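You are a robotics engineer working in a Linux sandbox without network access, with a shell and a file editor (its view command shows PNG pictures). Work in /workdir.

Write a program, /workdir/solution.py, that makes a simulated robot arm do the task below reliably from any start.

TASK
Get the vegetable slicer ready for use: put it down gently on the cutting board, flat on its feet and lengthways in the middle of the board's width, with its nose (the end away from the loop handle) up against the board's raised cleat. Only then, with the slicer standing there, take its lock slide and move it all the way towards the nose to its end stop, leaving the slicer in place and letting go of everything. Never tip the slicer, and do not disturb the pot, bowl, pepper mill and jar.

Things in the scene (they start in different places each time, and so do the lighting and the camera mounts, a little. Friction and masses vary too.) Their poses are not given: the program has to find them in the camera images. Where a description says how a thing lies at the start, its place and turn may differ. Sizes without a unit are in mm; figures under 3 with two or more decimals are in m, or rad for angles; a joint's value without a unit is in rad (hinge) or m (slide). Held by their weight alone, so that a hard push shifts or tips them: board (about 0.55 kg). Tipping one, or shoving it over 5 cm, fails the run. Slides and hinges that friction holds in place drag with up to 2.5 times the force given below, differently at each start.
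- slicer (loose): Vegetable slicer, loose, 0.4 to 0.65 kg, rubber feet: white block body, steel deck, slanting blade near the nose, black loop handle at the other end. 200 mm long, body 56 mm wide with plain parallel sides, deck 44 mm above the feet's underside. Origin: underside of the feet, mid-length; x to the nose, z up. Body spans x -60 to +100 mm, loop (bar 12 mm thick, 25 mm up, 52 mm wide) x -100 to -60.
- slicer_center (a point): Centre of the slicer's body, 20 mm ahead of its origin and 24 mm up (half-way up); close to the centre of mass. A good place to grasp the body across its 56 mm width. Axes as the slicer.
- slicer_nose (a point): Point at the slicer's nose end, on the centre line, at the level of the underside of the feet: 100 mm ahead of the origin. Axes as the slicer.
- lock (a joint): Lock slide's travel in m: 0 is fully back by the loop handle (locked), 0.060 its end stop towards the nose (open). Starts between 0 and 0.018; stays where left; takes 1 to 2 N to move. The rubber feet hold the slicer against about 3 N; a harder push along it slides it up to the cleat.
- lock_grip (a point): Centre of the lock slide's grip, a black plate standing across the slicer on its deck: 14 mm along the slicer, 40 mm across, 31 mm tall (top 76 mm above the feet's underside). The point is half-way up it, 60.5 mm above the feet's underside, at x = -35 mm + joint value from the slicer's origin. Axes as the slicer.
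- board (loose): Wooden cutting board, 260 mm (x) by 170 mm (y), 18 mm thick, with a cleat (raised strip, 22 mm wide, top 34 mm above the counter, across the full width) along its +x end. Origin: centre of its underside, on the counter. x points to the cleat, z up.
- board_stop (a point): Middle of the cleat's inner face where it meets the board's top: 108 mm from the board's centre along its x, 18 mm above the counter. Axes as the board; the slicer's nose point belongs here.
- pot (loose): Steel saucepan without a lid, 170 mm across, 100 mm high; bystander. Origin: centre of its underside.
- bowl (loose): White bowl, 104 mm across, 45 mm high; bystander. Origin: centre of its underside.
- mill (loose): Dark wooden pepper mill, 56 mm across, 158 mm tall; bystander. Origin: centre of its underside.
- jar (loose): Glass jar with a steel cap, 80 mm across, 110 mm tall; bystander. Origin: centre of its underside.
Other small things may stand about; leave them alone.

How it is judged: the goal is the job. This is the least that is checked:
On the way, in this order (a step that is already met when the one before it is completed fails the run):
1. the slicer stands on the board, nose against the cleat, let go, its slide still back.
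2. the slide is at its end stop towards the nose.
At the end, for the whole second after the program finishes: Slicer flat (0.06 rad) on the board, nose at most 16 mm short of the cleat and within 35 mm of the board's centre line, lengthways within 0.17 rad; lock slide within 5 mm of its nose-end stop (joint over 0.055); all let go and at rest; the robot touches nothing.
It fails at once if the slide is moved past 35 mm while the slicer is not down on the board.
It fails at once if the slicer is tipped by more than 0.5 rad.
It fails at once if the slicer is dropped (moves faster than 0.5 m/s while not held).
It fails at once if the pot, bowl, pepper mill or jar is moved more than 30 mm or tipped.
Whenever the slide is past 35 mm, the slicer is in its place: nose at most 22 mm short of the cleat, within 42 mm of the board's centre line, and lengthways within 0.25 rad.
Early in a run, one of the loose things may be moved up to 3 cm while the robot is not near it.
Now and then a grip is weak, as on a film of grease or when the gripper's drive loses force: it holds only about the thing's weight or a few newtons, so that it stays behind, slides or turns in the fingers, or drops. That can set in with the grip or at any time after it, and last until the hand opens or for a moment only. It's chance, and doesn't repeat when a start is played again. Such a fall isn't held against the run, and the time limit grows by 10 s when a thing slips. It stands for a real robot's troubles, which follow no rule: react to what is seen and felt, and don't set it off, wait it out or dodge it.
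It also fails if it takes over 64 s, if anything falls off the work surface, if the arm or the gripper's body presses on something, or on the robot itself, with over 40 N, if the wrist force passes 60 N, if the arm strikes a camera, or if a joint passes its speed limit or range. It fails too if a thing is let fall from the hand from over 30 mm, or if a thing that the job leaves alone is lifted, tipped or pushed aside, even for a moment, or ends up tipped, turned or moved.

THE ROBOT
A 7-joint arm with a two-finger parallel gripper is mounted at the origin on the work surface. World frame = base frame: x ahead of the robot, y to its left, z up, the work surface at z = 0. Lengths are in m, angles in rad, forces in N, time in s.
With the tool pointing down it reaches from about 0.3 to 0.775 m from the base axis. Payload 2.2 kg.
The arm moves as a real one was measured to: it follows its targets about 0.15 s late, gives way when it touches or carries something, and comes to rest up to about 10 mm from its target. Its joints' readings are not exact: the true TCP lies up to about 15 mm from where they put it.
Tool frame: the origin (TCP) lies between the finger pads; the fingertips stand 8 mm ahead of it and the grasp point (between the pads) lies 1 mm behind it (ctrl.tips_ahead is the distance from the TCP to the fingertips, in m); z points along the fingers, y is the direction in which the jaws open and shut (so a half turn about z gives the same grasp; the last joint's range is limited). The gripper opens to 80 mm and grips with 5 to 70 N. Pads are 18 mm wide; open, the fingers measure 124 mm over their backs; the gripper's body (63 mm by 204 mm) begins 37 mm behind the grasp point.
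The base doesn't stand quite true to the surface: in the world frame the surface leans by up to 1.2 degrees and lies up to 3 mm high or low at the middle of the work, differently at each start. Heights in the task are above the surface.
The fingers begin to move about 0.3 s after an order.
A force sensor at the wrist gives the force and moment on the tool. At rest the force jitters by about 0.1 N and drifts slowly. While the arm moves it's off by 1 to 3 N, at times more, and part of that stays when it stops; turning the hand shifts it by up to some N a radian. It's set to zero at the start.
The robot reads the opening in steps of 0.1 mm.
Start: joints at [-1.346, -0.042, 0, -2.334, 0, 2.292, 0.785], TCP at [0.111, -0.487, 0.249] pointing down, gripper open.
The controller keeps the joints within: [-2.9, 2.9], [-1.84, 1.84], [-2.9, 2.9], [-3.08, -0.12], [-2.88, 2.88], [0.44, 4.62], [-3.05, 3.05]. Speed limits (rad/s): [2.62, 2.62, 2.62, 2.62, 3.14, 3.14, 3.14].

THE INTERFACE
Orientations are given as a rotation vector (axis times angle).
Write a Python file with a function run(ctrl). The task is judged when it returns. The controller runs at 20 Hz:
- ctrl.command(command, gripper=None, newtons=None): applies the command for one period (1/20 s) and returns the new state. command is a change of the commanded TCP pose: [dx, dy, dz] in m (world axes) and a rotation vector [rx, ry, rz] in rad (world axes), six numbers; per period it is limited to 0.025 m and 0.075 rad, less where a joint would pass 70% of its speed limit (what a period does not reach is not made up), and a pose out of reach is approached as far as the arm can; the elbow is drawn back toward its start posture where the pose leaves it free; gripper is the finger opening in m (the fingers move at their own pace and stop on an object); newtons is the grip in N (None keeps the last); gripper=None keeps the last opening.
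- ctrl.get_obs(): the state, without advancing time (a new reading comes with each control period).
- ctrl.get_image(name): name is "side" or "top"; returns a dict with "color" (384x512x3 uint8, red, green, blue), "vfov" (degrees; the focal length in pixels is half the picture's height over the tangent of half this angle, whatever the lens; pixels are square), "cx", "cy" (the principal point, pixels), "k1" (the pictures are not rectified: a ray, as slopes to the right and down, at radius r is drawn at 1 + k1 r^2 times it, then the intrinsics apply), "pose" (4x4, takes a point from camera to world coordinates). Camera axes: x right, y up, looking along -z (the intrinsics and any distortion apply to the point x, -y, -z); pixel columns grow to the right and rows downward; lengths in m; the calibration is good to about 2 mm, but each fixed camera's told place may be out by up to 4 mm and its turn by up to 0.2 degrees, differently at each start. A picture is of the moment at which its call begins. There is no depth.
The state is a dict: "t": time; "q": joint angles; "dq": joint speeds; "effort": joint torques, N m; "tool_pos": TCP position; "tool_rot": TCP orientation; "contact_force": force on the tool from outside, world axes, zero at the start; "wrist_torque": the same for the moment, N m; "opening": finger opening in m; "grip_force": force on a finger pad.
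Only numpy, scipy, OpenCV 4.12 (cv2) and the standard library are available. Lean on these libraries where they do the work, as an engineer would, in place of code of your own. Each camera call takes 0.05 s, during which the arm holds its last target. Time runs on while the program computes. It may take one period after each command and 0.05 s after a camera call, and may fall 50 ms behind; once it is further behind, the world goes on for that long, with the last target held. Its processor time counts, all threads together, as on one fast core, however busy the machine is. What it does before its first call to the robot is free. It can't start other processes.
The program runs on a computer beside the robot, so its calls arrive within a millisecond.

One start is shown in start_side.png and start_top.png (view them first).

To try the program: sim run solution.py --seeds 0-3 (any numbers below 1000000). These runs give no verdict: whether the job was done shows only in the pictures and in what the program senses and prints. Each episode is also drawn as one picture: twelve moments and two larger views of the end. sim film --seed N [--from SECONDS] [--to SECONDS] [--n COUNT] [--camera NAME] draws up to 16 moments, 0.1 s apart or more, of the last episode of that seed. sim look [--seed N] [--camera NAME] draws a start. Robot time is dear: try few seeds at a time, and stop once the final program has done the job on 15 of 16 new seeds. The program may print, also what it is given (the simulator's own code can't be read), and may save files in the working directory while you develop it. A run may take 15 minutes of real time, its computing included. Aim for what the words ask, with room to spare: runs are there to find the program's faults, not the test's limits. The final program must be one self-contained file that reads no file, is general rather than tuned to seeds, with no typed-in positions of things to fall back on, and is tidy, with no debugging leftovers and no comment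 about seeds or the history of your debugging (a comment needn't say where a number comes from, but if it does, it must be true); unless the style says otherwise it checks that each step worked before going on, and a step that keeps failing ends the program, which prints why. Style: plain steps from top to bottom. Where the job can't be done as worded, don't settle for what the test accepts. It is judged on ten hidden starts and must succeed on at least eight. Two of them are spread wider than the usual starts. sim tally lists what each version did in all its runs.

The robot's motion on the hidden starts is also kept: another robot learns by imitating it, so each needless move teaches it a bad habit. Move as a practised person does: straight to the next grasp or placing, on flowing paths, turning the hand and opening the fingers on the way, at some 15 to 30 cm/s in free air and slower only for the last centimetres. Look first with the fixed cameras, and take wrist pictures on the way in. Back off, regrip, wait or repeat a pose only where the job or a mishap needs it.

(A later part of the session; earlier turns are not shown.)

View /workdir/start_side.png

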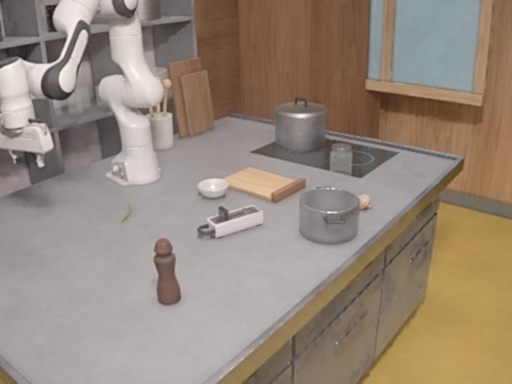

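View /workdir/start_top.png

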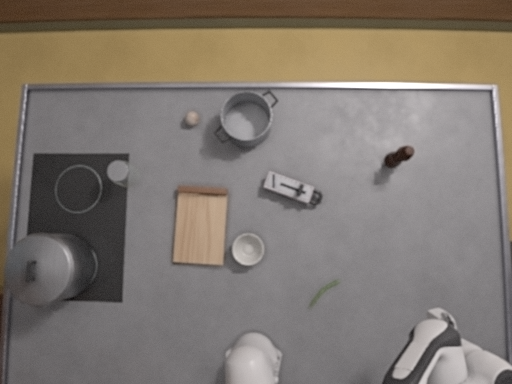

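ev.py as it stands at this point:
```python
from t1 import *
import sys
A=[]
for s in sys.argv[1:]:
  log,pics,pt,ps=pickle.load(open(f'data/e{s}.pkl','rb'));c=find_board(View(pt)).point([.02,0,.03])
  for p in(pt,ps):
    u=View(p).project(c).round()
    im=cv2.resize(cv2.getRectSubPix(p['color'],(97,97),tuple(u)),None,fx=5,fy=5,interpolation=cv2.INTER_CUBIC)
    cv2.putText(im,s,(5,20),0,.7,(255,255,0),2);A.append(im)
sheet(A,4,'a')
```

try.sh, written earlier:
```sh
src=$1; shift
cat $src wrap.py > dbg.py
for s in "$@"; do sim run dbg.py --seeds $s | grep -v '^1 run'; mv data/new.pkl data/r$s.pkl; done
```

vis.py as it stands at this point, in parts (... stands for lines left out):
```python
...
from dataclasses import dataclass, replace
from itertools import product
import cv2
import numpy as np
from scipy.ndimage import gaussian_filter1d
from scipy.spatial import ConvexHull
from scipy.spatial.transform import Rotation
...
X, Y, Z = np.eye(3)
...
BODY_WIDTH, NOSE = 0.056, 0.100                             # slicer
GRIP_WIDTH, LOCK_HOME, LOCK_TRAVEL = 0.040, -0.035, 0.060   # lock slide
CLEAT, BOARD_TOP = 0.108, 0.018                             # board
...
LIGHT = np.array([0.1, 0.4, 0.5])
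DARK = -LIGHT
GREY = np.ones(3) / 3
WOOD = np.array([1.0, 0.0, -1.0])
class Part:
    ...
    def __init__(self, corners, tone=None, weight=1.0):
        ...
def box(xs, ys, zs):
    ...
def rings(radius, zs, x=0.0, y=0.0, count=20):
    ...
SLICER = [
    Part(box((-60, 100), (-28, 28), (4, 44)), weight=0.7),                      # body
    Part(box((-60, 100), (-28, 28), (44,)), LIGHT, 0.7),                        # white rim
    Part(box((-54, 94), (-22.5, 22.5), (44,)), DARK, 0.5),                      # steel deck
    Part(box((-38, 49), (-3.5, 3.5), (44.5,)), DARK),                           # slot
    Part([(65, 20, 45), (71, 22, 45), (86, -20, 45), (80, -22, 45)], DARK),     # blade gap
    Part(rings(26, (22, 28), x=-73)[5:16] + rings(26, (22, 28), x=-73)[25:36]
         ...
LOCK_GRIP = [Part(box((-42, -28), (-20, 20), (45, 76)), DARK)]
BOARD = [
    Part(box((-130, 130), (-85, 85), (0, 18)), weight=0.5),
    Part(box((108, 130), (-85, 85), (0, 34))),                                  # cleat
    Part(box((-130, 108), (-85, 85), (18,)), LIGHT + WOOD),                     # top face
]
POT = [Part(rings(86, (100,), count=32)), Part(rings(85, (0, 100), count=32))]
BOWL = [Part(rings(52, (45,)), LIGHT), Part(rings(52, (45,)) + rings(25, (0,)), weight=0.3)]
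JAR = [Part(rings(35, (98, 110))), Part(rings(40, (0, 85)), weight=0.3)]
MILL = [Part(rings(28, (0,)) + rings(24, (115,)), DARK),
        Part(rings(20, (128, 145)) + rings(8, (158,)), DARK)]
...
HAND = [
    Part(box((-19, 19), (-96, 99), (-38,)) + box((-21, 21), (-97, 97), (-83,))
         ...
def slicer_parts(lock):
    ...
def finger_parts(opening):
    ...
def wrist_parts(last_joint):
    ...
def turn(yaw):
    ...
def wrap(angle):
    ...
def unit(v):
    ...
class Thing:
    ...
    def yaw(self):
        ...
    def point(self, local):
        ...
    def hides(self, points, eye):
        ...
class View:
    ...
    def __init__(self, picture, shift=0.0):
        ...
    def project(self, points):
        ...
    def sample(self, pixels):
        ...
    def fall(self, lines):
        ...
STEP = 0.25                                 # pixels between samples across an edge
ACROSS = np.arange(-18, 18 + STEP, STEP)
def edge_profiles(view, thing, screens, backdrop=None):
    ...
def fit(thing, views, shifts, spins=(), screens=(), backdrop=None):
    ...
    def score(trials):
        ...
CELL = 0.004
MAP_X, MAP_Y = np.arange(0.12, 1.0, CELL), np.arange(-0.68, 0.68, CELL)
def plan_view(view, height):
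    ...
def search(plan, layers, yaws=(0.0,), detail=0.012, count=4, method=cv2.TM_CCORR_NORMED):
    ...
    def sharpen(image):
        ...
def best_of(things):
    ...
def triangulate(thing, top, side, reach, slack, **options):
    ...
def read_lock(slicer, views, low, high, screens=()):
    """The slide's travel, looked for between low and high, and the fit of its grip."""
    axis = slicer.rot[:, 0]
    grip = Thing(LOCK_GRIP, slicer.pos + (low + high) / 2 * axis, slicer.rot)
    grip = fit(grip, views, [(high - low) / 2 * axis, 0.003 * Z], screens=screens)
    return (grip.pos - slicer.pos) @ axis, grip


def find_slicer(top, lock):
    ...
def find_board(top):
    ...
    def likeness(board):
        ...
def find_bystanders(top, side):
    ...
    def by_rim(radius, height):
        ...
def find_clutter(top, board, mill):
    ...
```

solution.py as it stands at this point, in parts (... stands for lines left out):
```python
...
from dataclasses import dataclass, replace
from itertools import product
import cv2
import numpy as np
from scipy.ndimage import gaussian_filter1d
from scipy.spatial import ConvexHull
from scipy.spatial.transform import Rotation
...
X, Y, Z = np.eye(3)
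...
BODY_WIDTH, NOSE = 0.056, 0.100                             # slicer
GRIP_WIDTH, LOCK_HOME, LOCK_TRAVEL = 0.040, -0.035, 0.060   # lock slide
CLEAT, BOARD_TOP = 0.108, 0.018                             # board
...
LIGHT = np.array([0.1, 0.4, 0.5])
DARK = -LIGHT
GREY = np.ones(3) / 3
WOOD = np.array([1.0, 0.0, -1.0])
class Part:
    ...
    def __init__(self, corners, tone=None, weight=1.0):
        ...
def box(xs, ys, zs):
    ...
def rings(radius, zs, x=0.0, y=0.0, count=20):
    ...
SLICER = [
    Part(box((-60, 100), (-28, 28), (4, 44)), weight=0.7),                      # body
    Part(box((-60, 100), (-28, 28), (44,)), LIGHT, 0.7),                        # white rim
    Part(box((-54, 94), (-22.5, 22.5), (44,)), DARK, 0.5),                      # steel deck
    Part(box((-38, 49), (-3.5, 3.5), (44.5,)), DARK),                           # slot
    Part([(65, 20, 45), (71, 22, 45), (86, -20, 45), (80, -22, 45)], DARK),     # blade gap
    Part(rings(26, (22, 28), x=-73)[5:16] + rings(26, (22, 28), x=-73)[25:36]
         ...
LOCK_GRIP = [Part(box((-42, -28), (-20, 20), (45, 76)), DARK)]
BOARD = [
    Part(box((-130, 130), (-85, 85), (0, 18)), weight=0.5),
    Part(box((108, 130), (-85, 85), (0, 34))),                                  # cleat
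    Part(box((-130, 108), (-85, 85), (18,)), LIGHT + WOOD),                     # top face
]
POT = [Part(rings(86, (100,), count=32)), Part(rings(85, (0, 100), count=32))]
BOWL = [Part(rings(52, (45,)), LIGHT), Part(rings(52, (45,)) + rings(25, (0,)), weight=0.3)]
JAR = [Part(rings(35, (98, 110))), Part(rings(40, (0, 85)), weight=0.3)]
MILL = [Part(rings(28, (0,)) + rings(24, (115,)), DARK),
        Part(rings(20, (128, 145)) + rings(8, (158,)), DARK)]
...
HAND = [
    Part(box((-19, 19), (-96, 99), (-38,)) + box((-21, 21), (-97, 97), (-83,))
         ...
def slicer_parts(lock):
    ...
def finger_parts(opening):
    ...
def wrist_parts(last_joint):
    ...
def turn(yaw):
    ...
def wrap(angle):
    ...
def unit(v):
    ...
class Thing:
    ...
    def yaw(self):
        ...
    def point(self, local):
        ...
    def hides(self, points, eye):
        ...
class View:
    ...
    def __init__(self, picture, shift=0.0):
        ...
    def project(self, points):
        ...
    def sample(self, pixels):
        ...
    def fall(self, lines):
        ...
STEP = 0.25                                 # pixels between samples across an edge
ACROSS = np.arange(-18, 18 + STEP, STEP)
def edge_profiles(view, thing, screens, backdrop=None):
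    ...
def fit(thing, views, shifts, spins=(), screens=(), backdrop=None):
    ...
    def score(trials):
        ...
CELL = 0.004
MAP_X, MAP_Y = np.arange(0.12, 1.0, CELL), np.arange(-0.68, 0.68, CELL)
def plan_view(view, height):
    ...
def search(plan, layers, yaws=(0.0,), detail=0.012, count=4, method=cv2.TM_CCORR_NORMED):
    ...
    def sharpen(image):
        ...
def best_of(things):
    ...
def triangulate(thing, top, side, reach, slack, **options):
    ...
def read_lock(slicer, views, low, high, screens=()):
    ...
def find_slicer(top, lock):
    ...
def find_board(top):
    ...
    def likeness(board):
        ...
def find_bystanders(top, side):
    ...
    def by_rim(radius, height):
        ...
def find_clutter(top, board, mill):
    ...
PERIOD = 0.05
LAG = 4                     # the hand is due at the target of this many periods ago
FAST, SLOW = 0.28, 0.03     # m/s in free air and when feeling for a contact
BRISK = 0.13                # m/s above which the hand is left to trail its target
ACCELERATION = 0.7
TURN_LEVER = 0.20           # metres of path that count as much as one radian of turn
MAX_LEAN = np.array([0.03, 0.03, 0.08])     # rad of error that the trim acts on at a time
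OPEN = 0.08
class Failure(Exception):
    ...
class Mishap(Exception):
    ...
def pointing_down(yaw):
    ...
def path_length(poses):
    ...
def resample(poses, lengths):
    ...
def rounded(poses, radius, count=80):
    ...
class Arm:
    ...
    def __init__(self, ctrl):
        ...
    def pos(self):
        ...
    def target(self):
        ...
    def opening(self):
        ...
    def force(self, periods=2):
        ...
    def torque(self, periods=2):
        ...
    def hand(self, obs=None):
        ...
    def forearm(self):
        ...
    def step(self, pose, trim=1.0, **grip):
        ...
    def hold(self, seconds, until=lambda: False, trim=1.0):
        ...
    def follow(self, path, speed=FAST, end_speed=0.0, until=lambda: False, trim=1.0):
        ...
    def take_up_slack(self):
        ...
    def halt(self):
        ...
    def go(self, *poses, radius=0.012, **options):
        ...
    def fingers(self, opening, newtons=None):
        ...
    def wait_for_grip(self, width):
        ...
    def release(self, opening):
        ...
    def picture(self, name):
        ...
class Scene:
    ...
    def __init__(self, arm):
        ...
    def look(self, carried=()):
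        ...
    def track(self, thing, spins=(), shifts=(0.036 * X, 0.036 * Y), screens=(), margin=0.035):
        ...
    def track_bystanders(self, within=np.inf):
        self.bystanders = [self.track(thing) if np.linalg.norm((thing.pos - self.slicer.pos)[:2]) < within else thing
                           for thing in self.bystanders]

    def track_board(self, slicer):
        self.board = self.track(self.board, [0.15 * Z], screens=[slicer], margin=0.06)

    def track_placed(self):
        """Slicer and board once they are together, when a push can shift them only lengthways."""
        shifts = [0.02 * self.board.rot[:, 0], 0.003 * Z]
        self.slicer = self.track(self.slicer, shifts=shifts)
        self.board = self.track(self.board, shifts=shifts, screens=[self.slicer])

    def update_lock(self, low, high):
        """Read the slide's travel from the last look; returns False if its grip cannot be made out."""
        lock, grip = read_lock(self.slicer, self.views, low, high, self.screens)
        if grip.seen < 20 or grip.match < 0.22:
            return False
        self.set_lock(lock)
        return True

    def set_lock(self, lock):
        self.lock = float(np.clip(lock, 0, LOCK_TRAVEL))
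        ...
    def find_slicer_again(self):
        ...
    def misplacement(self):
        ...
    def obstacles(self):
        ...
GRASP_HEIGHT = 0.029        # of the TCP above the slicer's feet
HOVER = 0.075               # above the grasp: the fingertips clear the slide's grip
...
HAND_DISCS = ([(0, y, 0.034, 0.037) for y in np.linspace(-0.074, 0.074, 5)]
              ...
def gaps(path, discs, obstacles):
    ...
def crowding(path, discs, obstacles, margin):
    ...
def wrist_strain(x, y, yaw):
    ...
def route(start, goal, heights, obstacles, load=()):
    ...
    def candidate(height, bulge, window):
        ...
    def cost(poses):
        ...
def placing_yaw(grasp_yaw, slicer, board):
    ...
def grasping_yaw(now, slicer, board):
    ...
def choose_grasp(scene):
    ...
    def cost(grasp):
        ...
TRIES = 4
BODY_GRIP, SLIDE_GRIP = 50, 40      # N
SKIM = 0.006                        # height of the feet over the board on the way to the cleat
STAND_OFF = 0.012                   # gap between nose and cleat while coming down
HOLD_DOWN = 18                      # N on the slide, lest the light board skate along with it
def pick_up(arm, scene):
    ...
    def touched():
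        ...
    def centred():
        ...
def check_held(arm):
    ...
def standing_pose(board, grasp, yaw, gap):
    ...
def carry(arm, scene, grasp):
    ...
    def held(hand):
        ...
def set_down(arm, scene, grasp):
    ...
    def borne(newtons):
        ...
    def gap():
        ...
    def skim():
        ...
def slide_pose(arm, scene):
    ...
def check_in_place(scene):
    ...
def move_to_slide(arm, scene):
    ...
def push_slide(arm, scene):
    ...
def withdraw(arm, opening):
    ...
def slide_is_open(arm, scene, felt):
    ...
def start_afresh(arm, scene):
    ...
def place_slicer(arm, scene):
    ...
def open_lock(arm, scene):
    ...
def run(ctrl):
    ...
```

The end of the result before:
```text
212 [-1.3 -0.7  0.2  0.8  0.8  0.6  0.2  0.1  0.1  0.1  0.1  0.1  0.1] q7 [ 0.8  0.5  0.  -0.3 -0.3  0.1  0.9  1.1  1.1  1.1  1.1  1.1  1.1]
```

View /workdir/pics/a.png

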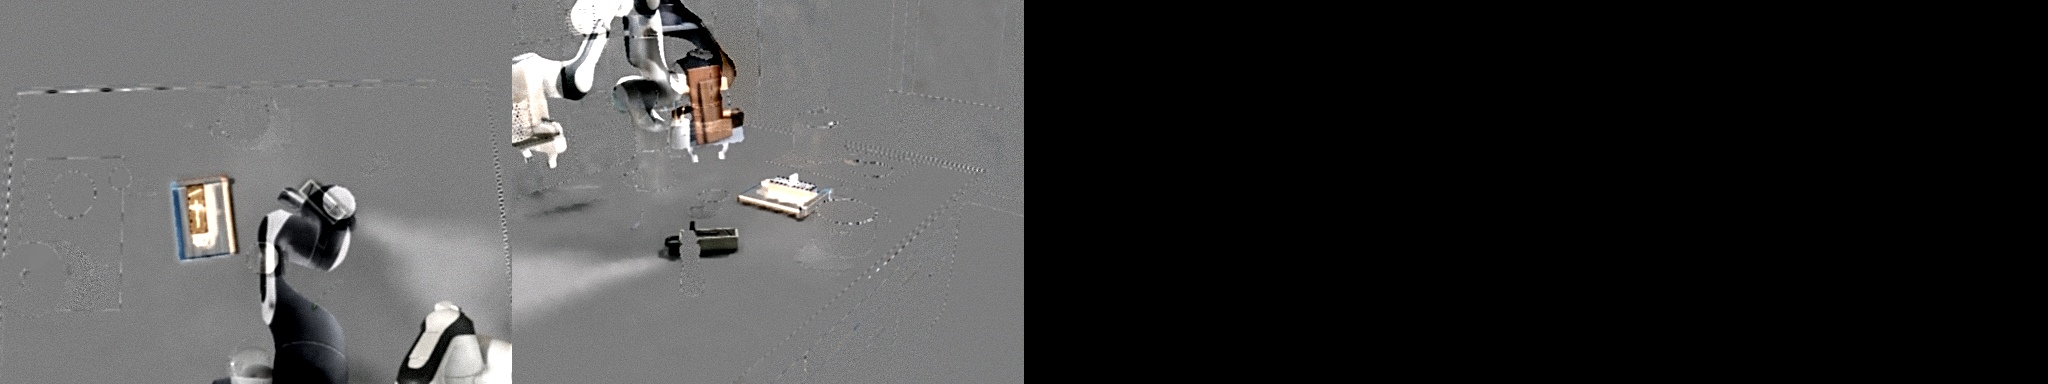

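```bash
cd /workdir && grep -v '#DBG' v2.py > solution.py && python3 -m pyflakes solution.py 2>/dev/null; sim run solution.py --seeds 300-307
```

```text
seed 300: ran (17.49 s, 0.49 s of it while the program computed)
  peaks (forces smoothed over 0.04 s; joint_speed as a share of its limit): {'wrist_N': 21.28, 'joint_speed': 0.31}
  printed:
    Done: nose -0 mm from the cleat and 1 mm from the centre line, slide at 60 mm.
seed 301: ran (20.77 s, 0.57 s of it while the program computed)
  peaks (forces smoothed over 0.04 s; joint_speed as a share of its limit): {'wrist_N': 19.73, 'joint_speed': 0.27}
  printed:
    Trying again: the slide is not surely at its end stop.
    Done: nose -5 mm from the cleat and 3 mm from the centre line, slide at 60 mm.
seed 302: ran (16.72 s, 0.53 s of it while the program computed)
  peaks (forces smoothed over 0.04 s; joint_speed as a share of its limit): {'wrist_N': 21.21, 'joint_speed': 0.35}
  printed:
    Done: nose -0 mm from the cleat and 1 mm from the centre line, slide at 60 mm.
seed 303: ran (16.21 s, 0.71 s of it while the program computed)
  peaks (forces smoothed over 0.04 s; joint_speed as a share of its limit): {'wrist_N': 20.4, 'joint_speed': 0.25}
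  printed:
    Done: nose 3 mm from the cleat and 1 mm from the centre line, slide at 60 mm.
seed 304: ran (17.96 s, 0.56 s of it while the program computed)
  peaks (forces smoothed over 0.04 s; joint_speed as a share of its limit): {'wrist_N': 20.53, 'joint_speed': 0.38}
  printed:
    Stopped: the slicer is out of place: -12 mm short of the cleat, 1 mm off the centre line, turned 0.00 rad.
seed 305: ran (16.47 s, 0.52 s of it while the program computed)
  peaks (forces smoothed over 0.04 s; joint_speed as a share of its limit): {'wrist_N': 19.38, 'joint_speed': 0.3}
  printed:
    Done: nose -0 mm from the cleat and 2 mm from the centre line, slide at 60 mm.
seed 306: ran (15.22 s, 0.77 s of it while the program computed)
  peaks (forces smoothed over 0.04 s; joint_speed as a share of its limit): {'wrist_N': 20.2, 'joint_speed': 0.27}
  printed:
    Done: nose 0 mm from the cleat and 1 mm from the centre line, slide at 60 mm.
seed 307: ran (17.6 s, 0.6 s of it while the program computed)
  peaks (forces smoothed over 0.04 s; joint_speed as a share of its limit): {'wrist_N': 19.98, 'joint_speed': 0.38}
  printed:
    Done: nose -0 mm from the cleat and 1 mm from the centre line, slide at 60 mm.
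seed 300 drawn, picture: /workdir/pics/film_73_300.png
seed 301 drawn, picture: /workdir/pics/film_73_301.png
seed 302 drawn, picture: /workdir/pics/film_73_302.png
seed 303 drawn, picture: /workdir/pics/film_73_303.png
seed 304 drawn, picture: /workdir/pics/film_73_304.png
seed 305 drawn, picture: /workdir/pics/film_73_305.png
seed 306 drawn, picture: /workdir/pics/film_73_306.png
seed 307 drawn, picture: /workdir/pics/film_73_307.png
8 run
```

View /workdir/pics/film_73_304.png

View /workdir/pics/film_73_301.png

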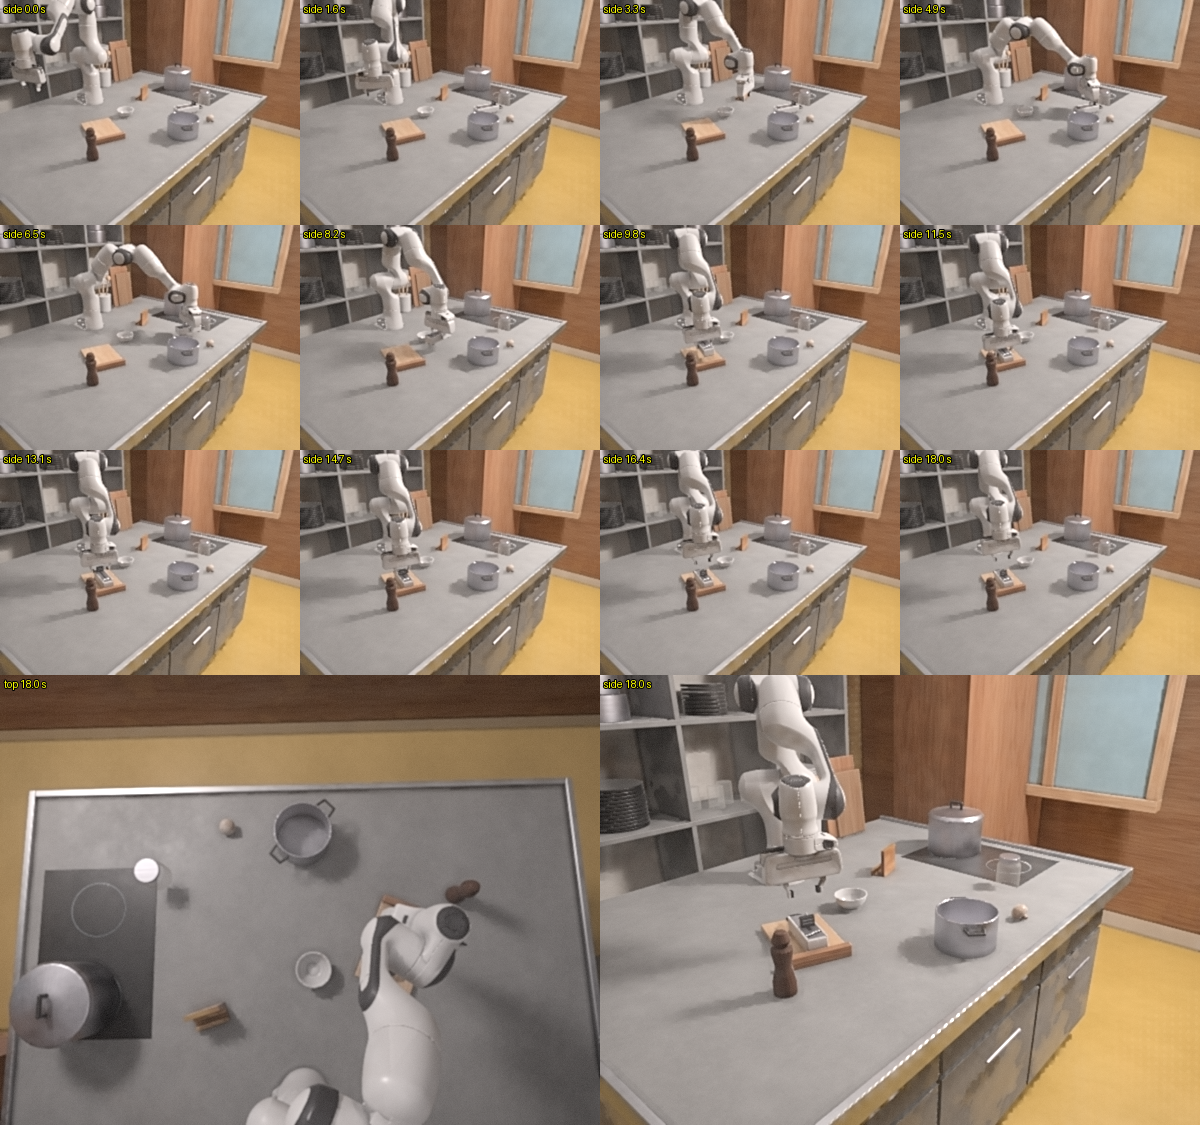

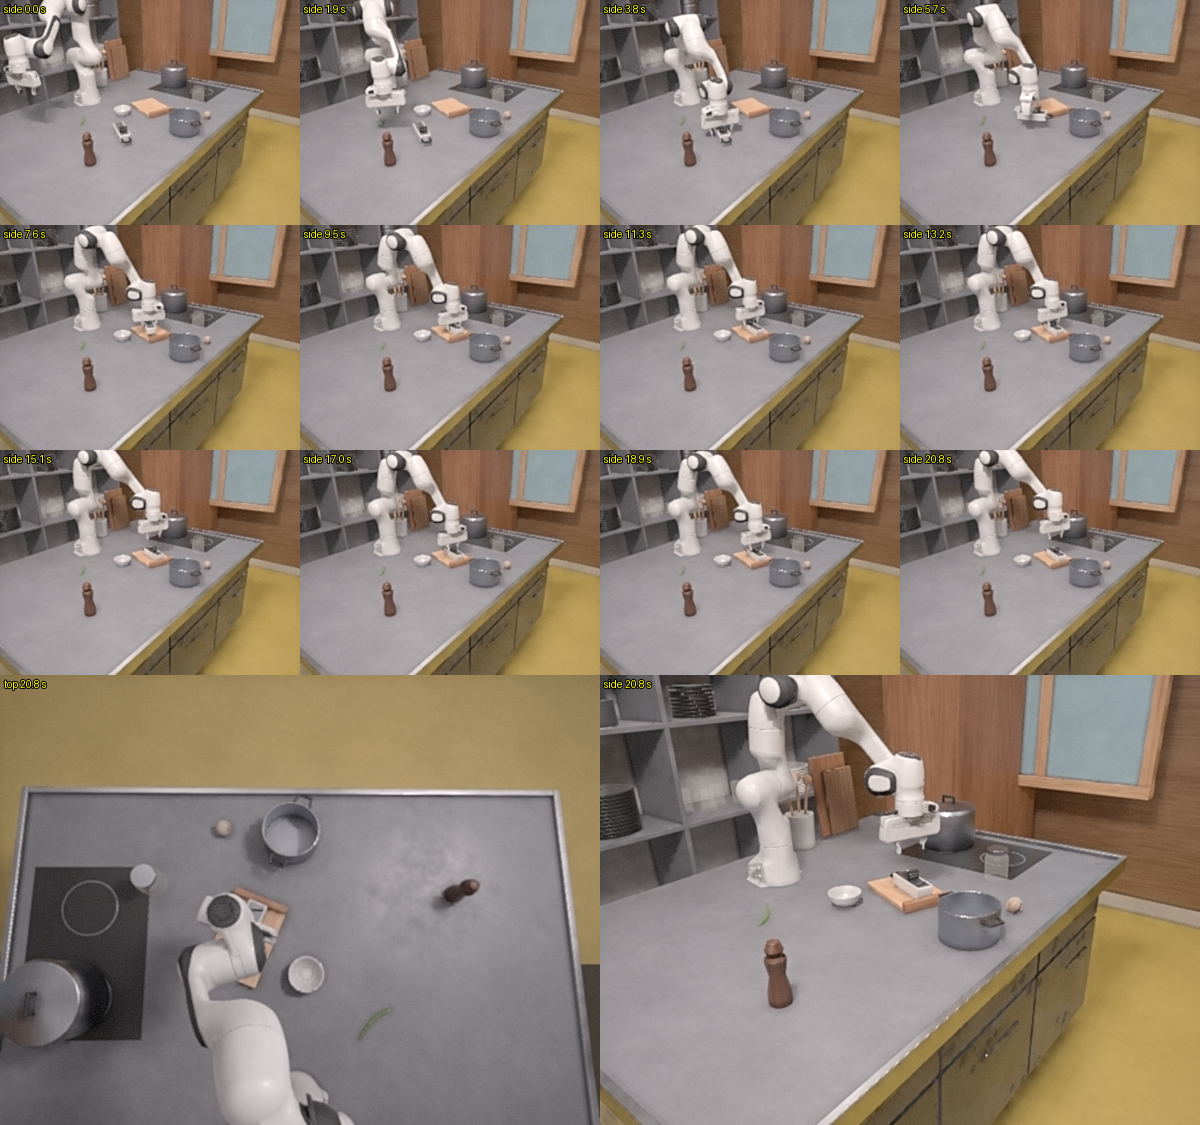

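```bash
cd /workdir && bash try.sh v2.py 304 301 | grep -v 'track 2'; python3 ev.py 304 301
```

View /workdir/pics/a.png

```text
seed 304: ran (23.7 s, 0.85 s of it while the program computed)
  peaks (forces smoothed over 0.04 s; joint_speed as a share of its limit): {'wrist_N': 20.57, 'joint_speed': 0.38}
  printed:
    look 4.63 0.62 0.47 [ 1.   6.8 -7.2]
      track 7 0.32 0.32 394 [0.5 0.  0. ] [0. 0. 0.]
    look 5.73 0.63 0.49 [ 0.5  6.6 -8. ]
      track 3 0.26 0.51 746 [ 11.7 -11.5   0. ] [0. 0. 0.]
      grasp [18.   3.4 28. ] 2.3
    look 9.82 0.73 0.44 [ 2.9  8.2 -3.5]
      track 7 0.38 0.43 232 [-3.7  1.6  6.9] [0.04 0.09 0.  ]
      track 3 0.39 0.39 410 [-0.5  0.   0. ] [0. 0. 0.]
      skim -2.6 5.4 [0.9 0.8 0.5]
      down -4.2 -0.7
    look 12.98 0.73 0.44 [ 1.7  8.8 -3.5]
      track 7 0.41 0.42 428 [ 1.4 -0.6 -1.9] [0. 0. 0.]
      track 3 0.37 0.38 496 [-2.8  1.1 -1.5] [0. 0. 0.]
      place 1.4 1.1 0.0
      slide True 59.2 57.7 [-4.7  3.7 20.4] 2.3 39.8
    look 16.78 0.73 0.43 [ 2.9  7.7 -4.1]
      track 7 0.37 0.43 317 [ 8.6 -3.6  2.2] [0. 0. 0.]
      track 3 0.42 0.43 464 [-2.8  1.1 -1.5] [0. 0. 0.]
      lock 50.5 0.62 54
      place -8.0 1.1 0.0
    Trying again: the slide is not surely at its end stop.
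      slide True 3.7 9.5 [-6.   2.9 17.4] 0 39.8
    look 20.34 0.73 0.44 [ 2.3  7.9 -4.4]
      track 7 0.37 0.42 320 [ 4.6 -1.9  0. ] [0. 0. 0.]
      track 3 0.38 0.41 453 [ 5.5 -2.3 -0.4] [0. 0. 0.]
      lock 52.4 0.61 54
      place -15.4 1.1 0.0
    Stopped: the slicer is out of place: -15 mm short of the cleat, 1 mm off the centre line, turned 0.00 rad.
    EVAL t 20.4 gap 0.1 lat 0.6 yaw 0.011 lock 60.7 (0.51 0.36) board moved [23.9 -5.6] 0.003
    EVAL bystanders moved [1, 1, 0, 1]
seed 304 drawn, picture: /workdir/pics/film_74_304.png
seed 301: ran (21.99 s, 0.84 s of it while the program computed)
  peaks (forces smoothed over 0.04 s; joint_speed as a share of its limit): {'wrist_N': 19.78, 'joint_speed': 0.27}
  printed:
    look 2.84 0.73 0.44 [ 1.   0.  -0.8]
      track 7 0.44 0.45 331 [ 1.8 -1.5  0. ] [0. 0. 0.]
    look 3.94 0.73 0.44 [-0.8 -0.2  0.3]
      track 3 0.54 0.54 732 [-0.5  0.5  0. ] [0. 0. 0.]
      grasp [16.7  1.2 29.5] 11.3
    look 8.08 0.77 0.6 [-2.9 -5.8  1.7]
      track 7 0.28 0.37 283 [-7.7  3.5  4.9] [0.03 0.07 0.  ]
      track 3 0.44 0.44 439 [-2.  1.  0.] [0. 0. 0.]
      skim -3.6 5.3 [-2.1  0.4  0.2]
      down -4.3 2.1
    look 11.25 0.77 0.57 [-2.9 -5.3  1.4]
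      track 7 0.48 0.48 418 [-0.6  0.2  0.8] [0. 0. 0.]
      track 3 0.41 0.44 437 [-2.8  1.1 -0.4] [0. 0. 0.]
      place 0.2 3.4 0.0
      slide True 49.3 48.7 [-3.9  2.2 19.7] 1.7 39.8
    look 15.0 0.77 0.52 [-1.6 -4.1 -1.1]
      track 7 0.37 0.37 334 [-1.4  0.5 -1.5] [0. 0. 0.]
      track 3 0.42 0.42 364 [-2.4  0.9 -0.4] [0. 0. 0.]
      lock 51.2 0.54 44
      place 0.2 3.4 0.0
    Trying again: the slide is not surely at its end stop.
      slide True 2.2 8.8 [-6.4  0.6 17.2] 0 39.3
    look 18.55 0.77 0.53 [-1.5 -4.2 -0.5]
      track 7 0.33 0.38 348 [ 3.8 -1.4 -0.4] [0. 0. 0.]
      track 3 0.42 0.42 348 [ 1.9 -0.7 -1.5] [0. 0. 0.]
      lock 55.7 0.55 44
      place -5.0 3.4 0.0
    Done: nose -5 mm from the cleat and 3 mm from the centre line, slide at 56 mm.
    EVAL t 18.6 gap 1.4 lat 0.3 yaw -0.023 lock 59.5 (0.57 0.45) board moved [8.8 2.6] -0.004
    EVAL bystanders moved [1, 2, 1, 0]
seed 301 drawn, picture: /workdir/pics/film_75_301.png
```

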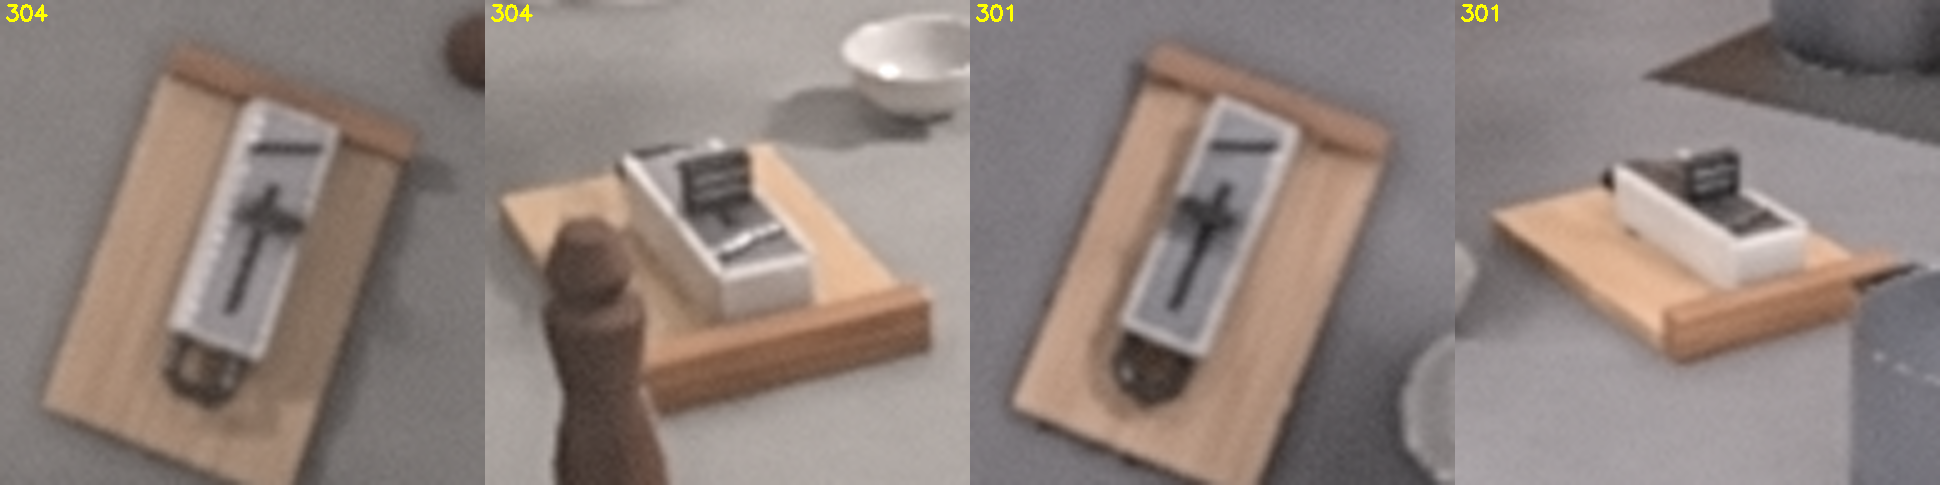

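```bash
cd /workdir && cat > rp.py <<'E'
import pickle,sys,io,contextlib,copy,numpy as np
exec(open('v2.py').read())
class End(Exception): pass
class Fake:
    def __init__(s,seed):
        s.log,s.pics=pickle.load(open(f'data/r{seed}.pkl','rb'));s.i=0;s.k=0;s.o=s.pics[0][1];s.n=0
    def get_obs(s):
        import sys
        if sys._getframe(1).f_code.co_name=='picture' and s.k<len(s.pics) and not s.n%2: s.o=s.pics[s.k][1]
        if sys._getframe(1).f_code.co_name=='picture': s.n+=1
        return s.o
    def get_image(s,n):
        if s.k>=len(s.pics): raise End
        p=s.pics[s.k];s.k+=1
        while s.i<len(s.log) and s.log[s.i][2]['t']<=p[1]['t']: s.i+=1
        return p[2]
    def command(s,c,**k):
        lim=s.pics[s.k][1]['t'] if s.k<len(s.pics) else 1e9
        if s.i<len(s.log) and s.log[s.i][2]['t']<=lim: s.o=s.log[s.i][2];s.i+=1
        return s.o
if __name__=='__main__':
  for seed in sys.argv[1:]:
    b=io.StringIO()
    with contextlib.redirect_stdout(b):
        try: run(Fake(seed))
        except End: print('END')
    print(seed,' | '.join(l.strip()[:50] for l in b.getvalue().split('\n') if l.strip().startswith(('place','lock','Try','Stop','END'))))
E
S="304 301 202 205 210 211 212 100 101 102 22 21 19 18 13 10"; python3 rp.py $S
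```

```text
304 place 1.4 1.1 0.0 | lock 50.5 0.62 54 | place -8.0 1.1 0.0 | Trying again: the slide is not surely at its end s | lock 52.4 0.61 54 | place -15.4 1.1 0.0 | Stopped: the slicer is out of place: -15 mm short 
301 place 0.2 3.4 0.0 | lock 51.2 0.54 44 | place 0.2 3.4 0.0 | Trying again: the slide is not surely at its end s | lock 55.7 0.55 44 | place -5.0 3.4 0.0
202 place 5.7 3.3 0.0 | lock 60.2 0.5 50 | place -3.8 3.3 0.0
205 place -3.1 2.1 0.0 | lock 61.2 0.58 52 | place -3.1 2.1 0.0
210 place -5.1 0.8 0.0 | lock 62.9 0.45 42 | place -5.1 0.8 0.0
211 place -0.9 0.4 0.0 | lock 61.3 0.55 45 | place -0.9 0.4 0.0
212 place 0.7 1.6 0.0 | lock 56.7 0.65 39 | place 0.7 1.6 0.0
100 place 0.7 3.8 0.0 | lock 62.8 0.35 46 | place 0.7 3.8 0.0
101 place 2.6 0.2 0.0 | lock 62.1 0.57 42 | place 2.6 0.2 0.0
102 place 1.0 1.4 0.0 | lock 61.5 0.4 52 | place 1.0 1.4 0.0
22 place -1.8 0.9 0.0 | lock 61.2 0.49 39 | place -1.8 0.9 0.0
21 place -7.1 0.0 0.0 | lock 57.3 0.63 50 | place -7.1 0.0 0.0
19 Trying again: the slicer did not come down flat on | Stopped: the fingers do not open.
18 place 0.8 0.9 0.0 | lock 62.9 0.57 42 | place 0.8 0.9 0.0
13 place -0.0 1.9 0.0 | lock 56.3 0.59 46 | place -6.6 1.9 0.0
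10 place 2.7 0.3 0.0 | lock 61.5 0.36 51 | place -4.2 0.3 0.0
```

```bash
cd /workdir && cp mot.py mot_a.py && cp vis.py vis_a.py && python3 - <<'E'
s=open('mot.py').read()
old=s[s.index('    def track_placed(self):'):s.index('    def update_lock')]
new='''    def track_placed(self):
        """Slicer and board once they are together, when a push can shift them only lengthways.
        Seen end-on, a shift in height looks like one in length, so both take the board's height."""
        forward = self.board.rot[:, 0]
        board = fit(self.board, self.views, [0.02 * forward, 0.004 * Z], screens=[*self.screens, self.slicer])
        if board.seen > 40 and board.match > 0.2:
            self.slicer = replace(self.slicer, pos=self.slicer.pos + board.pos - self.board.pos)
            self.board = board
        self.slicer = self.track(self.slicer, shifts=[0.02 * forward, 0.002 * self.board.rot[:, 1]])

'''
s=s.replace(old,new);open('mot.py','w').write(s)
E
S="304 301 202 205 210 211 212 100 101 102 22 21 18 13 10"; cat vis.py mot.py > v2.py; python3 rp.py $S; echo; sed -i 's/axis, 0.003 \* Z\], screens=screens)/axis, 0.001 * Z], screens=screens)/' vis.py; cat vis.py mot.py > v2.py; python3 rp.py $S
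```

```text
304 place -2.0 0.7 0.0 | lock 54.4 0.61 54 | place -2.0 0.7 0.0
301 place 0.2 3.4 0.0 | lock 62.1 0.55 44 | place 0.2 3.4 0.0
202 place 0.1 3.3 0.0 | lock 62.4 0.38 50 | place 0.1 3.3 0.0
205 place 0.0 2.1 0.0 | lock 62.1 0.59 52 | place 0.0 2.1 0.0
210 place 0.1 0.8 0.0 | lock 61.8 0.43 42 | place 0.1 0.8 0.0
211 place -0.9 0.4 0.0 | lock 62.9 0.53 45 | place -0.9 0.4 0.0
212 place 0.7 1.6 0.0 | lock 59.0 0.62 39 | place 0.7 1.6 0.0
100 place 0.7 3.8 0.0 | lock 62.8 0.33 46 | place 0.7 3.8 0.0
101 place 0.6 0.2 0.0 | lock 63.3 0.57 42 | place 8.1 2.0 0.0
102 place -0.3 1.4 0.0 | lock 59.5 0.44 52 | place -0.3 1.4 0.0
22 place -0.4 0.9 0.0 | lock 61.1 0.5 39 | place -0.4 0.9 0.0
21 place -2.6 1.8 0.0 | lock 57.3 0.63 50 | place -2.6 1.8 0.0
18 place -0.5 0.9 0.0 | lock 62.5 0.57 42 | place -0.5 0.9 0.0
13 place -0.0 1.9 0.0 | lock 57.3 0.59 46 | place -0.0 1.9 0.0
10 place -0.5 0.3 0.0 | lock 62.4 0.32 51 | place -0.5 0.3 0.0

304 place -2.0 0.7 0.0 | lock 57.0 0.61 54 | place -2.0 0.7 0.0
301 place 0.2 3.4 0.0 | lock 60.2 0.54 44 | place 0.2 3.4 0.0
202 place 0.1 3.3 0.0 | lock 63.1 0.36 50 | place 0.1 3.3 0.0
205 place 0.0 2.1 0.0 | lock 61.2 0.58 52 | place 0.0 2.1 0.0
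210 place 0.1 0.8 0.0 | lock 62.1 0.43 42 | place 0.1 0.8 0.0
211 place -0.9 0.4 0.0 | lock 62.1 0.53 45 | place -0.9 0.4 0.0
212 place 0.9 2.4 0.0 | lock 59.0 0.63 39 | place 0.9 2.4 0.0
100 place 0.7 3.8 0.0 | lock 62.8 0.3 46 | place 0.7 3.8 0.0
101 place 0.6 0.2 0.0 | lock 64.4 0.56 42 | place 9.0 2.0 0.0 | Stopped: the slicer is out of place: 9 mm short of
102 place -0.3 1.4 0.0 | lock 59.5 0.44 52 | place -0.3 1.4 0.0
22 place -0.4 0.9 0.0 | lock 61.2 0.5 39 | place -0.4 0.9 0.0
21 place 0.0 1.4 0.0 | lock 62.1 0.6 50 | place 0.0 1.4 0.0
18 place -0.5 0.9 0.0 | lock 62.9 0.54 42 | place -0.5 0.9 0.0
13 place -0.0 1.9 0.0 | lock 57.3 0.59 46 | place -0.0 1.9 0.0
10 place -0.5 0.3 0.0 | lock 62.4 0.31 51 | place -0.5 0.3 0.0
```

```bash
cd /workdir && python3 - <<'E'
exec(open('rp.py').read().split("if __name__")[0])
run(Fake(101))
E
python3 ev.py 101
```

View /workdir/pics/a.png

```text
look 4.16 0.76 0.43 [ 0.2 -0.  -8.6]
  track 7 0.07 0.29 344 [-23.4 -13.5   0. ] [0. 0. 0.]
  track 2 -0.02 0.41 84 [ 28.7 -32.1   0. ] [0. 0. 0.]
look 5.33 0.75 0.48 [-0.3  0.7 -8.3]
  track 2 0.42 0.43 687 [ 0.  -3.6  0. ] [0. 0. 0.]
  track 2 0.47 0.47 15 [ 2.5 -0.8  0. ] [0. 0. 0.]
  track 2 0.48 0.48 166 [0.8 0.  0. ] [0. 0. 0.]
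  track 2 0.55 0.55 288 [ 0.4 -1.   0. ] [0. 0. 0.]
  track 3 0.52 0.51 586 [0.  1.2 0. ] [0. 0. 0.]
  grasp [20.3 -2.2 28.6] 6.0
look 8.58 0.77 0.54 [ -1.4   0.4 -11.1]
  track 7 0.31 0.34 205 [-5.   0.4  2.3] [ 0.    0.05 -0.  ]
  track 3 0.38 0.38 234 [ 0. -1.  0.] [0. 0. 0.]
  early 6.2
  level 4.2 -5.9 5.8
  down -9.1 4.9
look 12.68 0.76 0.57 [ -2.   -0.1 -10.4]
  track 7 0.29 0.3 313 [-1.9  1.4  0. ] [0. 0. 0.]
  place 0.6 0.2 0.0
  slide True 55.9 54.0 [-5.4 -0.6 19. ] 2.6 39.8
look 16.54 0.76 0.53 [ -1.1   0.4 -10.7]
  track 7 0.24 0.32 282 [-9.1  3.   0. ] [0. 0. 0.]
  lock 64.4 0.56 42
  place 9.0 2.0 0.0
Stopped: the slicer is out of place: 9 mm short of the cleat, 2 mm off the centre line, turned 0.00 rad.
```

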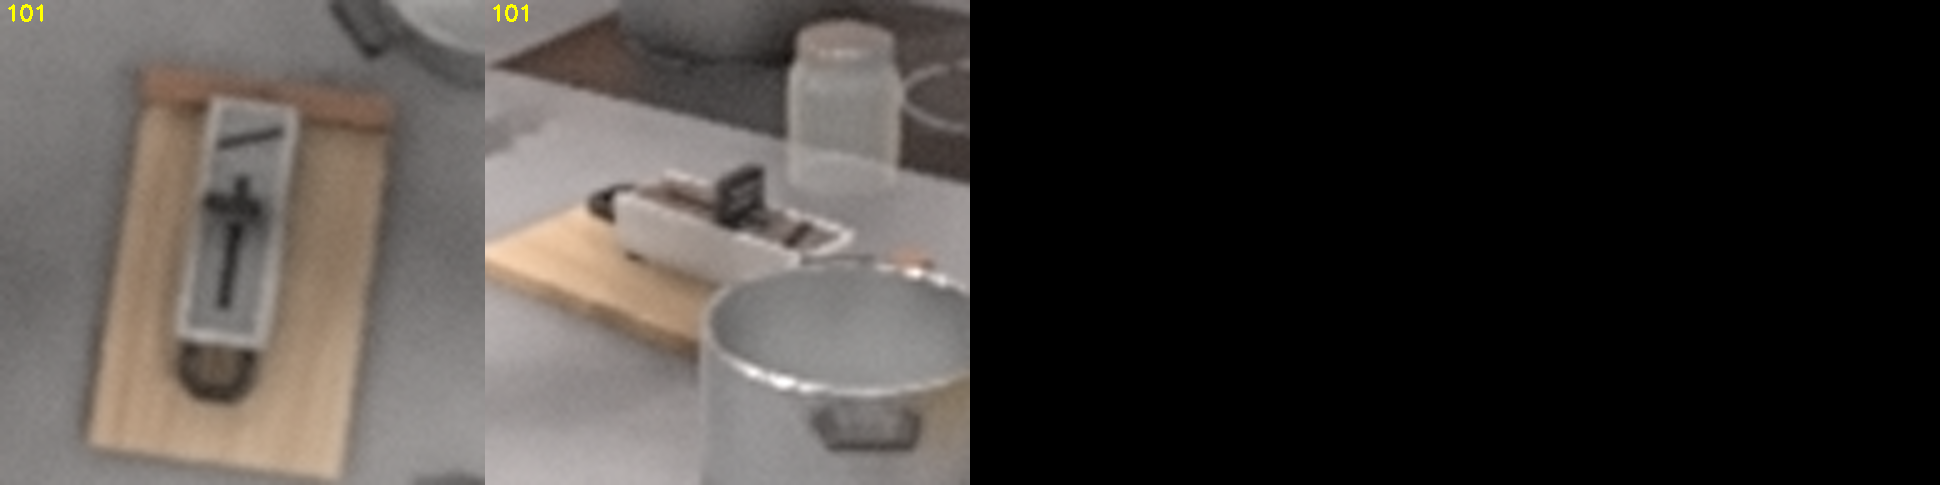

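```bash
cd /workdir && python3 - <<'E'
s=open('mot.py').read()
old=s[s.index('    def track_placed(self):'):s.index('    def update_lock')]
new='''    def track_placed(self):
        """Slicer and board once they are together, when a push can shift them only lengthways.
        Seen end-on, a shift in height looks like one in length, so they are first fitted as one."""
        slicer, board = self.slicer, self.board
        forward, left = board.rot[:, 0], board.rot[:, 1]
        load = [Part(1000 * (slicer.point(part.corners) - board.pos) @ board.rot, part.tone, part.weight)
                for part in slicer.parts]
        pair = fit(replace(board, parts=board.parts + load), self.views, [0.012 * forward, 0.004 * Z],
                   screens=self.screens)
        shift = (pair.pos - board.pos) * (pair.match > 0.2)
        shifts = [0.02 * forward, 0.002 * left]
        self.slicer = self.track(replace(slicer, pos=slicer.pos + shift), shifts=shifts)
        self.board = self.track(replace(board, pos=pair.pos), shifts=shifts, screens=[self.slicer])

'''.replace("pos=pair.pos)","pos=board.pos + shift)")
s=s.replace(old,new);open('mot.py','w').write(s)
E
S="304 301 202 205 210 211 212 100 101 102 22 21 18 13 10"; cat vis.py mot.py > v2.py; python3 rp.py $S; grep -n "0.001 \* Z" vis.py
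```

```text
304 place 1.4 1.1 0.0 | lock 62.1 0.59 54 | place 1.4 1.1 0.0
301 place 0.2 3.4 0.0 | lock 58.2 0.54 44 | place 0.2 3.4 0.0
202 place 0.1 3.3 0.0 | lock 62.4 0.35 50 | place 0.1 3.3 0.0
205 place 0.0 2.1 0.0 | lock 59.2 0.59 52 | place 0.0 2.1 0.0
210 place 0.1 0.8 0.0 | lock 62.1 0.44 42 | place 0.1 0.8 0.0
211 place -0.9 0.4 0.0 | lock 61.7 0.54 45 | place -0.9 0.4 0.0
212 place 0.9 2.4 0.0 | lock 59.8 0.6 39 | place 0.9 2.4 0.0
100 place 0.7 3.8 0.0 | lock 62.8 0.33 46 | place 0.7 3.8 0.0
101 place 0.6 0.2 0.0 | lock 62.9 0.57 42 | place 0.6 0.2 0.0
102 place -0.3 1.4 0.0 | lock 60.8 0.47 54 | place -0.3 1.4 0.0
22 place -0.4 0.9 0.0 | lock 62.1 0.48 39 | place -0.4 0.9 0.0
21 place 0.0 1.4 0.0 | lock 57.3 0.62 50 | place 0.0 1.4 0.0
18 place -0.5 0.9 0.0 | lock 62.1 0.59 42 | place -0.5 0.9 0.0
13 place -0.0 1.9 0.0 | lock 57.3 0.59 46 | place -0.0 1.9 0.0
10 place -0.5 0.3 0.0 | lock 60.8 0.36 51 | place -0.5 0.3 0.0
283:    grip = fit(grip, views, [(high - low) / 2 * axis, 0.001 * Z], screens=screens)
```

```bash
cd /workdir && python3 - <<'E'
exec(open('rp.py').read().split("if __name__")[0])
orig=Scene.track_placed
for seed in "304 301 202 205 210 211 212 100 101 102 22 21 18 13 10".split():
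    out=[]
    def tp(self):
        for d in (-0.015,0.015):
            c=copy.copy(self);c.slicer=replace(c.slicer,pos=c.slicer.pos+d*c.board.rot[:,0]);orig(c);out.append(round(c.misplacement()[0]*1e3))
        orig(self)
    Scene.track_placed=tp
    b=io.StringIO()
    with contextlib.redirect_stdout(b):
        try: run(Fake(seed))
        except End: pass
    print(seed,out,[l.strip()[:24] for l in b.getvalue().split('\n') if 'slide T' in l or 'slide F' in l])
E
```

```text
304 [16, -14, -6, -6] ['slide True 59.2 57.0 [-4']
301 [8, -10, 1, -3] ['slide True 49.3 49.5 [-3']
202 [0, 0, 0, 1] ['slide True 47.8 42.0 [-6']
205 [2, 0, 2, -1] ['slide True 42.5 46.5 [-5']
210 [-1, -1, 15, -2] ['slide True 48.4 49.3 [-4']
211 [-1, 0, -2, -2] ['slide True 48.7 52.1 [-5']
212 [0, -1, 2, -2] ['slide True 46.4 49.3 [-5']
100 [3, 1, 0, 0] ['slide True 56.4 55.5 [-3']
101 [16, -3, 16, 5] ['slide True 55.9 54.0 [-5']
102 [2, 2, -2, -1] ['slide True 57.6 54.7 [-6']
22 [-2, -15, 2, -2] ['slide True 49.9 48.8 [-5']
21 [-2, -4, -1, -3] ['slide True 47.5 48.8 [-3']
18 [-4, -30, 2, 0] ['slide True 57.4 56.6 [-5']
13 [24, -2, 4, -15] ['slide True 47.0 42.0 [-5']
10 [0, 1, 1, 1] ['slide True 45.5 42.3 [-5']
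```

```bash
cd /workdir && python3 - <<'E'
s=open('mot.py').read()
old=s[s.index('    def track_placed(self):'):s.index('    def update_lock')]
new='''    def track_placed(self):
        """Slicer and board once they are together, when a push can shift them only lengthways.
        Seen end-on, a shift in height looks like one in length, so they are fitted as one body,
        with the slicer tried at several places along the board."""
        slicer, board, forward = self.slicer, self.board, self.board.rot[:, 0]

        def fitted(slip):
            load = [Part(1000 * ((slicer.point(part.corners) - board.pos) @ board.rot + slip * X),
                         part.tone, part.weight) for part in slicer.parts]
            return fit(replace(board, parts=board.parts + load), self.views, [0.015 * forward, 0.004 * Z],
                       screens=self.screens)

        pairs = {slip: fitted(slip) for slip in (0, 0.007, 0.014, -0.007, -0.014, -0.021)}
        slip = max(pairs, key=lambda slip: pairs[slip].match + 0.02 * (slip == 0))
        print("  pairs", [round(p.match, 2) for p in pairs.values()], round(pairs[slip].seen), ((pairs[slip].pos - board.pos) @ board.rot * 1e3).round(1))  #DBG
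        self.board = replace(board, pos=pairs[slip].pos)
        moved = replace(slicer, pos=slicer.pos + self.board.pos - board.pos + slip * forward)
        self.slicer = fit(moved, self.views, [0.002 * forward, 0.002 * board.rot[:, 1]], screens=self.screens)

'''
s=s.replace(old,new);open('mot.py','w').write(s)
E
cat vis.py mot.py > v2.py; cat > inj.py <<'E'
import time
exec(open('rp.py').read().split("if __name__")[0])
orig=Scene.track_placed
for seed in "304 301 202 205 210 211 212 100 101 102 22 21 18 13 10".split():
    out=[];T=[]
    def tp(self):
        for d in (-0.014,0.014):
            c=copy.copy(self);c.slicer=replace(c.slicer,pos=c.slicer.pos+d*c.board.rot[:,0])
            with contextlib.redirect_stdout(io.StringIO()): orig(c)
            out.append(round(c.misplacement()[0]*1e3))
        t=time.process_time();orig(self);T.append(round(time.process_time()-t,2))
    Scene.track_placed=tp
    b=io.StringIO()
    with contextlib.redirect_stdout(b):
        try: run(Fake(seed))
        except End: pass
    print(seed,out,T,' | '.join(l.strip()[:70 if 'pairs' in l else 11] for l in b.getvalue().split('\n') if l.strip().startswith(('place','lock','Try','Stop','pairs'))))
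E
OMP_NUM_THREADS=1 python3 inj.py
```

```text
304 [0, -4, -1, -1] [0.26, 0.22] pairs [0.39, 0.4, 0.34, 0.33, 0.31, 0.29] 913 [-0.5  0.  -1.5] | place 0.1 0 | pairs [0.42, 0.41, 0.36, 0.38, 0.35, 0.33] 773 [-1.2 -0.  -0.5] | lock 55.7 0 | place -0.6 
301 [-1, -1, -2, -2] [0.22, 0.21] pairs [0.45, 0.44, 0.41, 0.42, 0.37, 0.33] 838 [-2.4 -0.  -0. ] | place -0.8  | pairs [0.4, 0.37, 0.36, 0.36, 0.32, 0.28] 670 [-0.9 -0.  -0.8] | lock 54.4 0 | place -1.8 
202 [-1, -1, 0, 0] [0.34, 0.33] pairs [0.35, 0.3, 0.27, 0.33, 0.28, 0.26] 892 [-5.6 -0.  -2. ] | place -0.6  | pairs [0.33, 0.3, 0.25, 0.26, 0.26, 0.27] 863 [10.1  0.   2.8] | lock 61.5 0 | place -0.4 
205 [-1, -1, 1, 1] [0.27, 0.26] pairs [0.4, 0.36, 0.34, 0.38, 0.34, 0.36] 764 [-5.6 -0.   1.8] | place -1.0  | pairs [0.45, 0.36, 0.32, 0.43, 0.35, 0.31] 708 [1.9 0.  0.5] | lock 59.2 0 | place 0.8 3
210 [0, 0, -1, -1] [0.27, 0.25] pairs [0.33, 0.29, 0.25, 0.29, 0.27, 0.28] 663 [-3.7 -0.  -1. ] | place 0.1 2 | pairs [0.35, 0.32, 0.3, 0.33, 0.29, 0.27] 549 [ 2.5 -0.   0.5] | lock 60.6 0 | place -0.6 
211 [0, 0, 2, 2] [0.26, 0.21] pairs [0.38, 0.35, 0.31, 0.33, 0.33, 0.33] 700 [-2.3  0.   1.7] | place 0.1 2 | pairs [0.42, 0.38, 0.32, 0.38, 0.33, 0.31] 643 [ 1.4  0.  -1.3] | lock 62.5 0 | place 1.6 3
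212 [1, 1, 1, 1] [0.31, 0.28] pairs [0.39, 0.37, 0.33, 0.34, 0.32, 0.33] 721 [ 0.4 -0.   0.7] | place 1.2 4 | pairs [0.41, 0.37, 0.32, 0.38, 0.34, 0.33] 624 [-0.7  0.  -1.5] | lock 59.8 0 | place 1.5 3
100 [0, 0, 1, 1] [0.27, 0.25] pairs [0.4, 0.33, 0.28, 0.35, 0.3, 0.27] 976 [-2.4 -0.   0.7] | place 0.5 2 | pairs [0.38, 0.33, 0.3, 0.33, 0.27, 0.26] 876 [1.9 0.  0.2] | lock 60.8 0 | place 1.0 0
101 [2, 2, 3, 3] [0.26, 0.23] pairs [0.36, 0.31, 0.3, 0.35, 0.32, 0.25] 562 [-1.9 -0.   2.5] | place 1.6 1 | pairs [0.36, 0.32, 0.29, 0.35, 0.32, 0.26] 482 [-0.   0.  -0.8] | lock 61.7 0 | place 2.6 2
102 [1, 1, 0, 0] [0.4, 0.37] pairs [0.34, 0.29, 0.27, 0.33, 0.27, 0.27] 963 [-2.8 -0.   2. ] | place 0.9 0 | pairs [0.33, 0.31, 0.26, 0.27, 0.26, 0.25] 830 [ 4.7  0.  -0.8] | lock 59.5 0 | place 0.2 1
22 [-2, -16, 0, 0] [0.25, 0.23] pairs [0.34, 0.34, 0.33, 0.31, 0.32, 0.32] 750 [0.  0.  1.5] | place -1.9  | pairs [0.41, 0.37, 0.34, 0.4, 0.34, 0.33] 627 [ 0.9 -0.   0.2] | lock 62.1 0 | place 0.1 2
21 [-1, -5, -1, -1] [0.23, 0.2] pairs [0.36, 0.37, 0.32, 0.35, 0.34, 0.31] 836 [-2.8 -0.   1.7] | place -0.7  | pairs [0.41, 0.39, 0.34, 0.39, 0.35, 0.3] 680 [-1.3 -0.  -0.5] | lock 56.3 0 | place -1.5 
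18 [8, 8, 0, 0] [0.22, 0.2] pairs [0.36, 0.35, 0.32, 0.37, 0.33, 0.29] 566 [-1.9 -0.   4. ] | place 0.0 2 | pairs [0.41, 0.38, 0.34, 0.38, 0.35, 0.26] 492 [ 1.3 -0.  -1.7] | lock 62.1 0 | place 0.3 4
13 [-1, -1, -1, -1] [0.17, 0.2] pairs [0.42, 0.4, 0.39, 0.37, 0.34, 0.29] 555 [0.9 0.  0.5] | place -1.0  | pairs [0.39, 0.38, 0.36, 0.36, 0.31, 0.23] 419 [ 4.4  0.  -2.5] | lock 59.2 0 | place -0.8 
10 [1, 1, 1, 1] [0.2, 0.23] pairs [0.33, 0.28, 0.23, 0.31, 0.26, 0.24] 899 [-1.9  0.   2. ] | place 0.5 1 | pairs [0.31, 0.28, 0.25, 0.27, 0.24, 0.22] 844 [4.1 0.  0. ] | lock 62.1 0 | place 1.0 3
```

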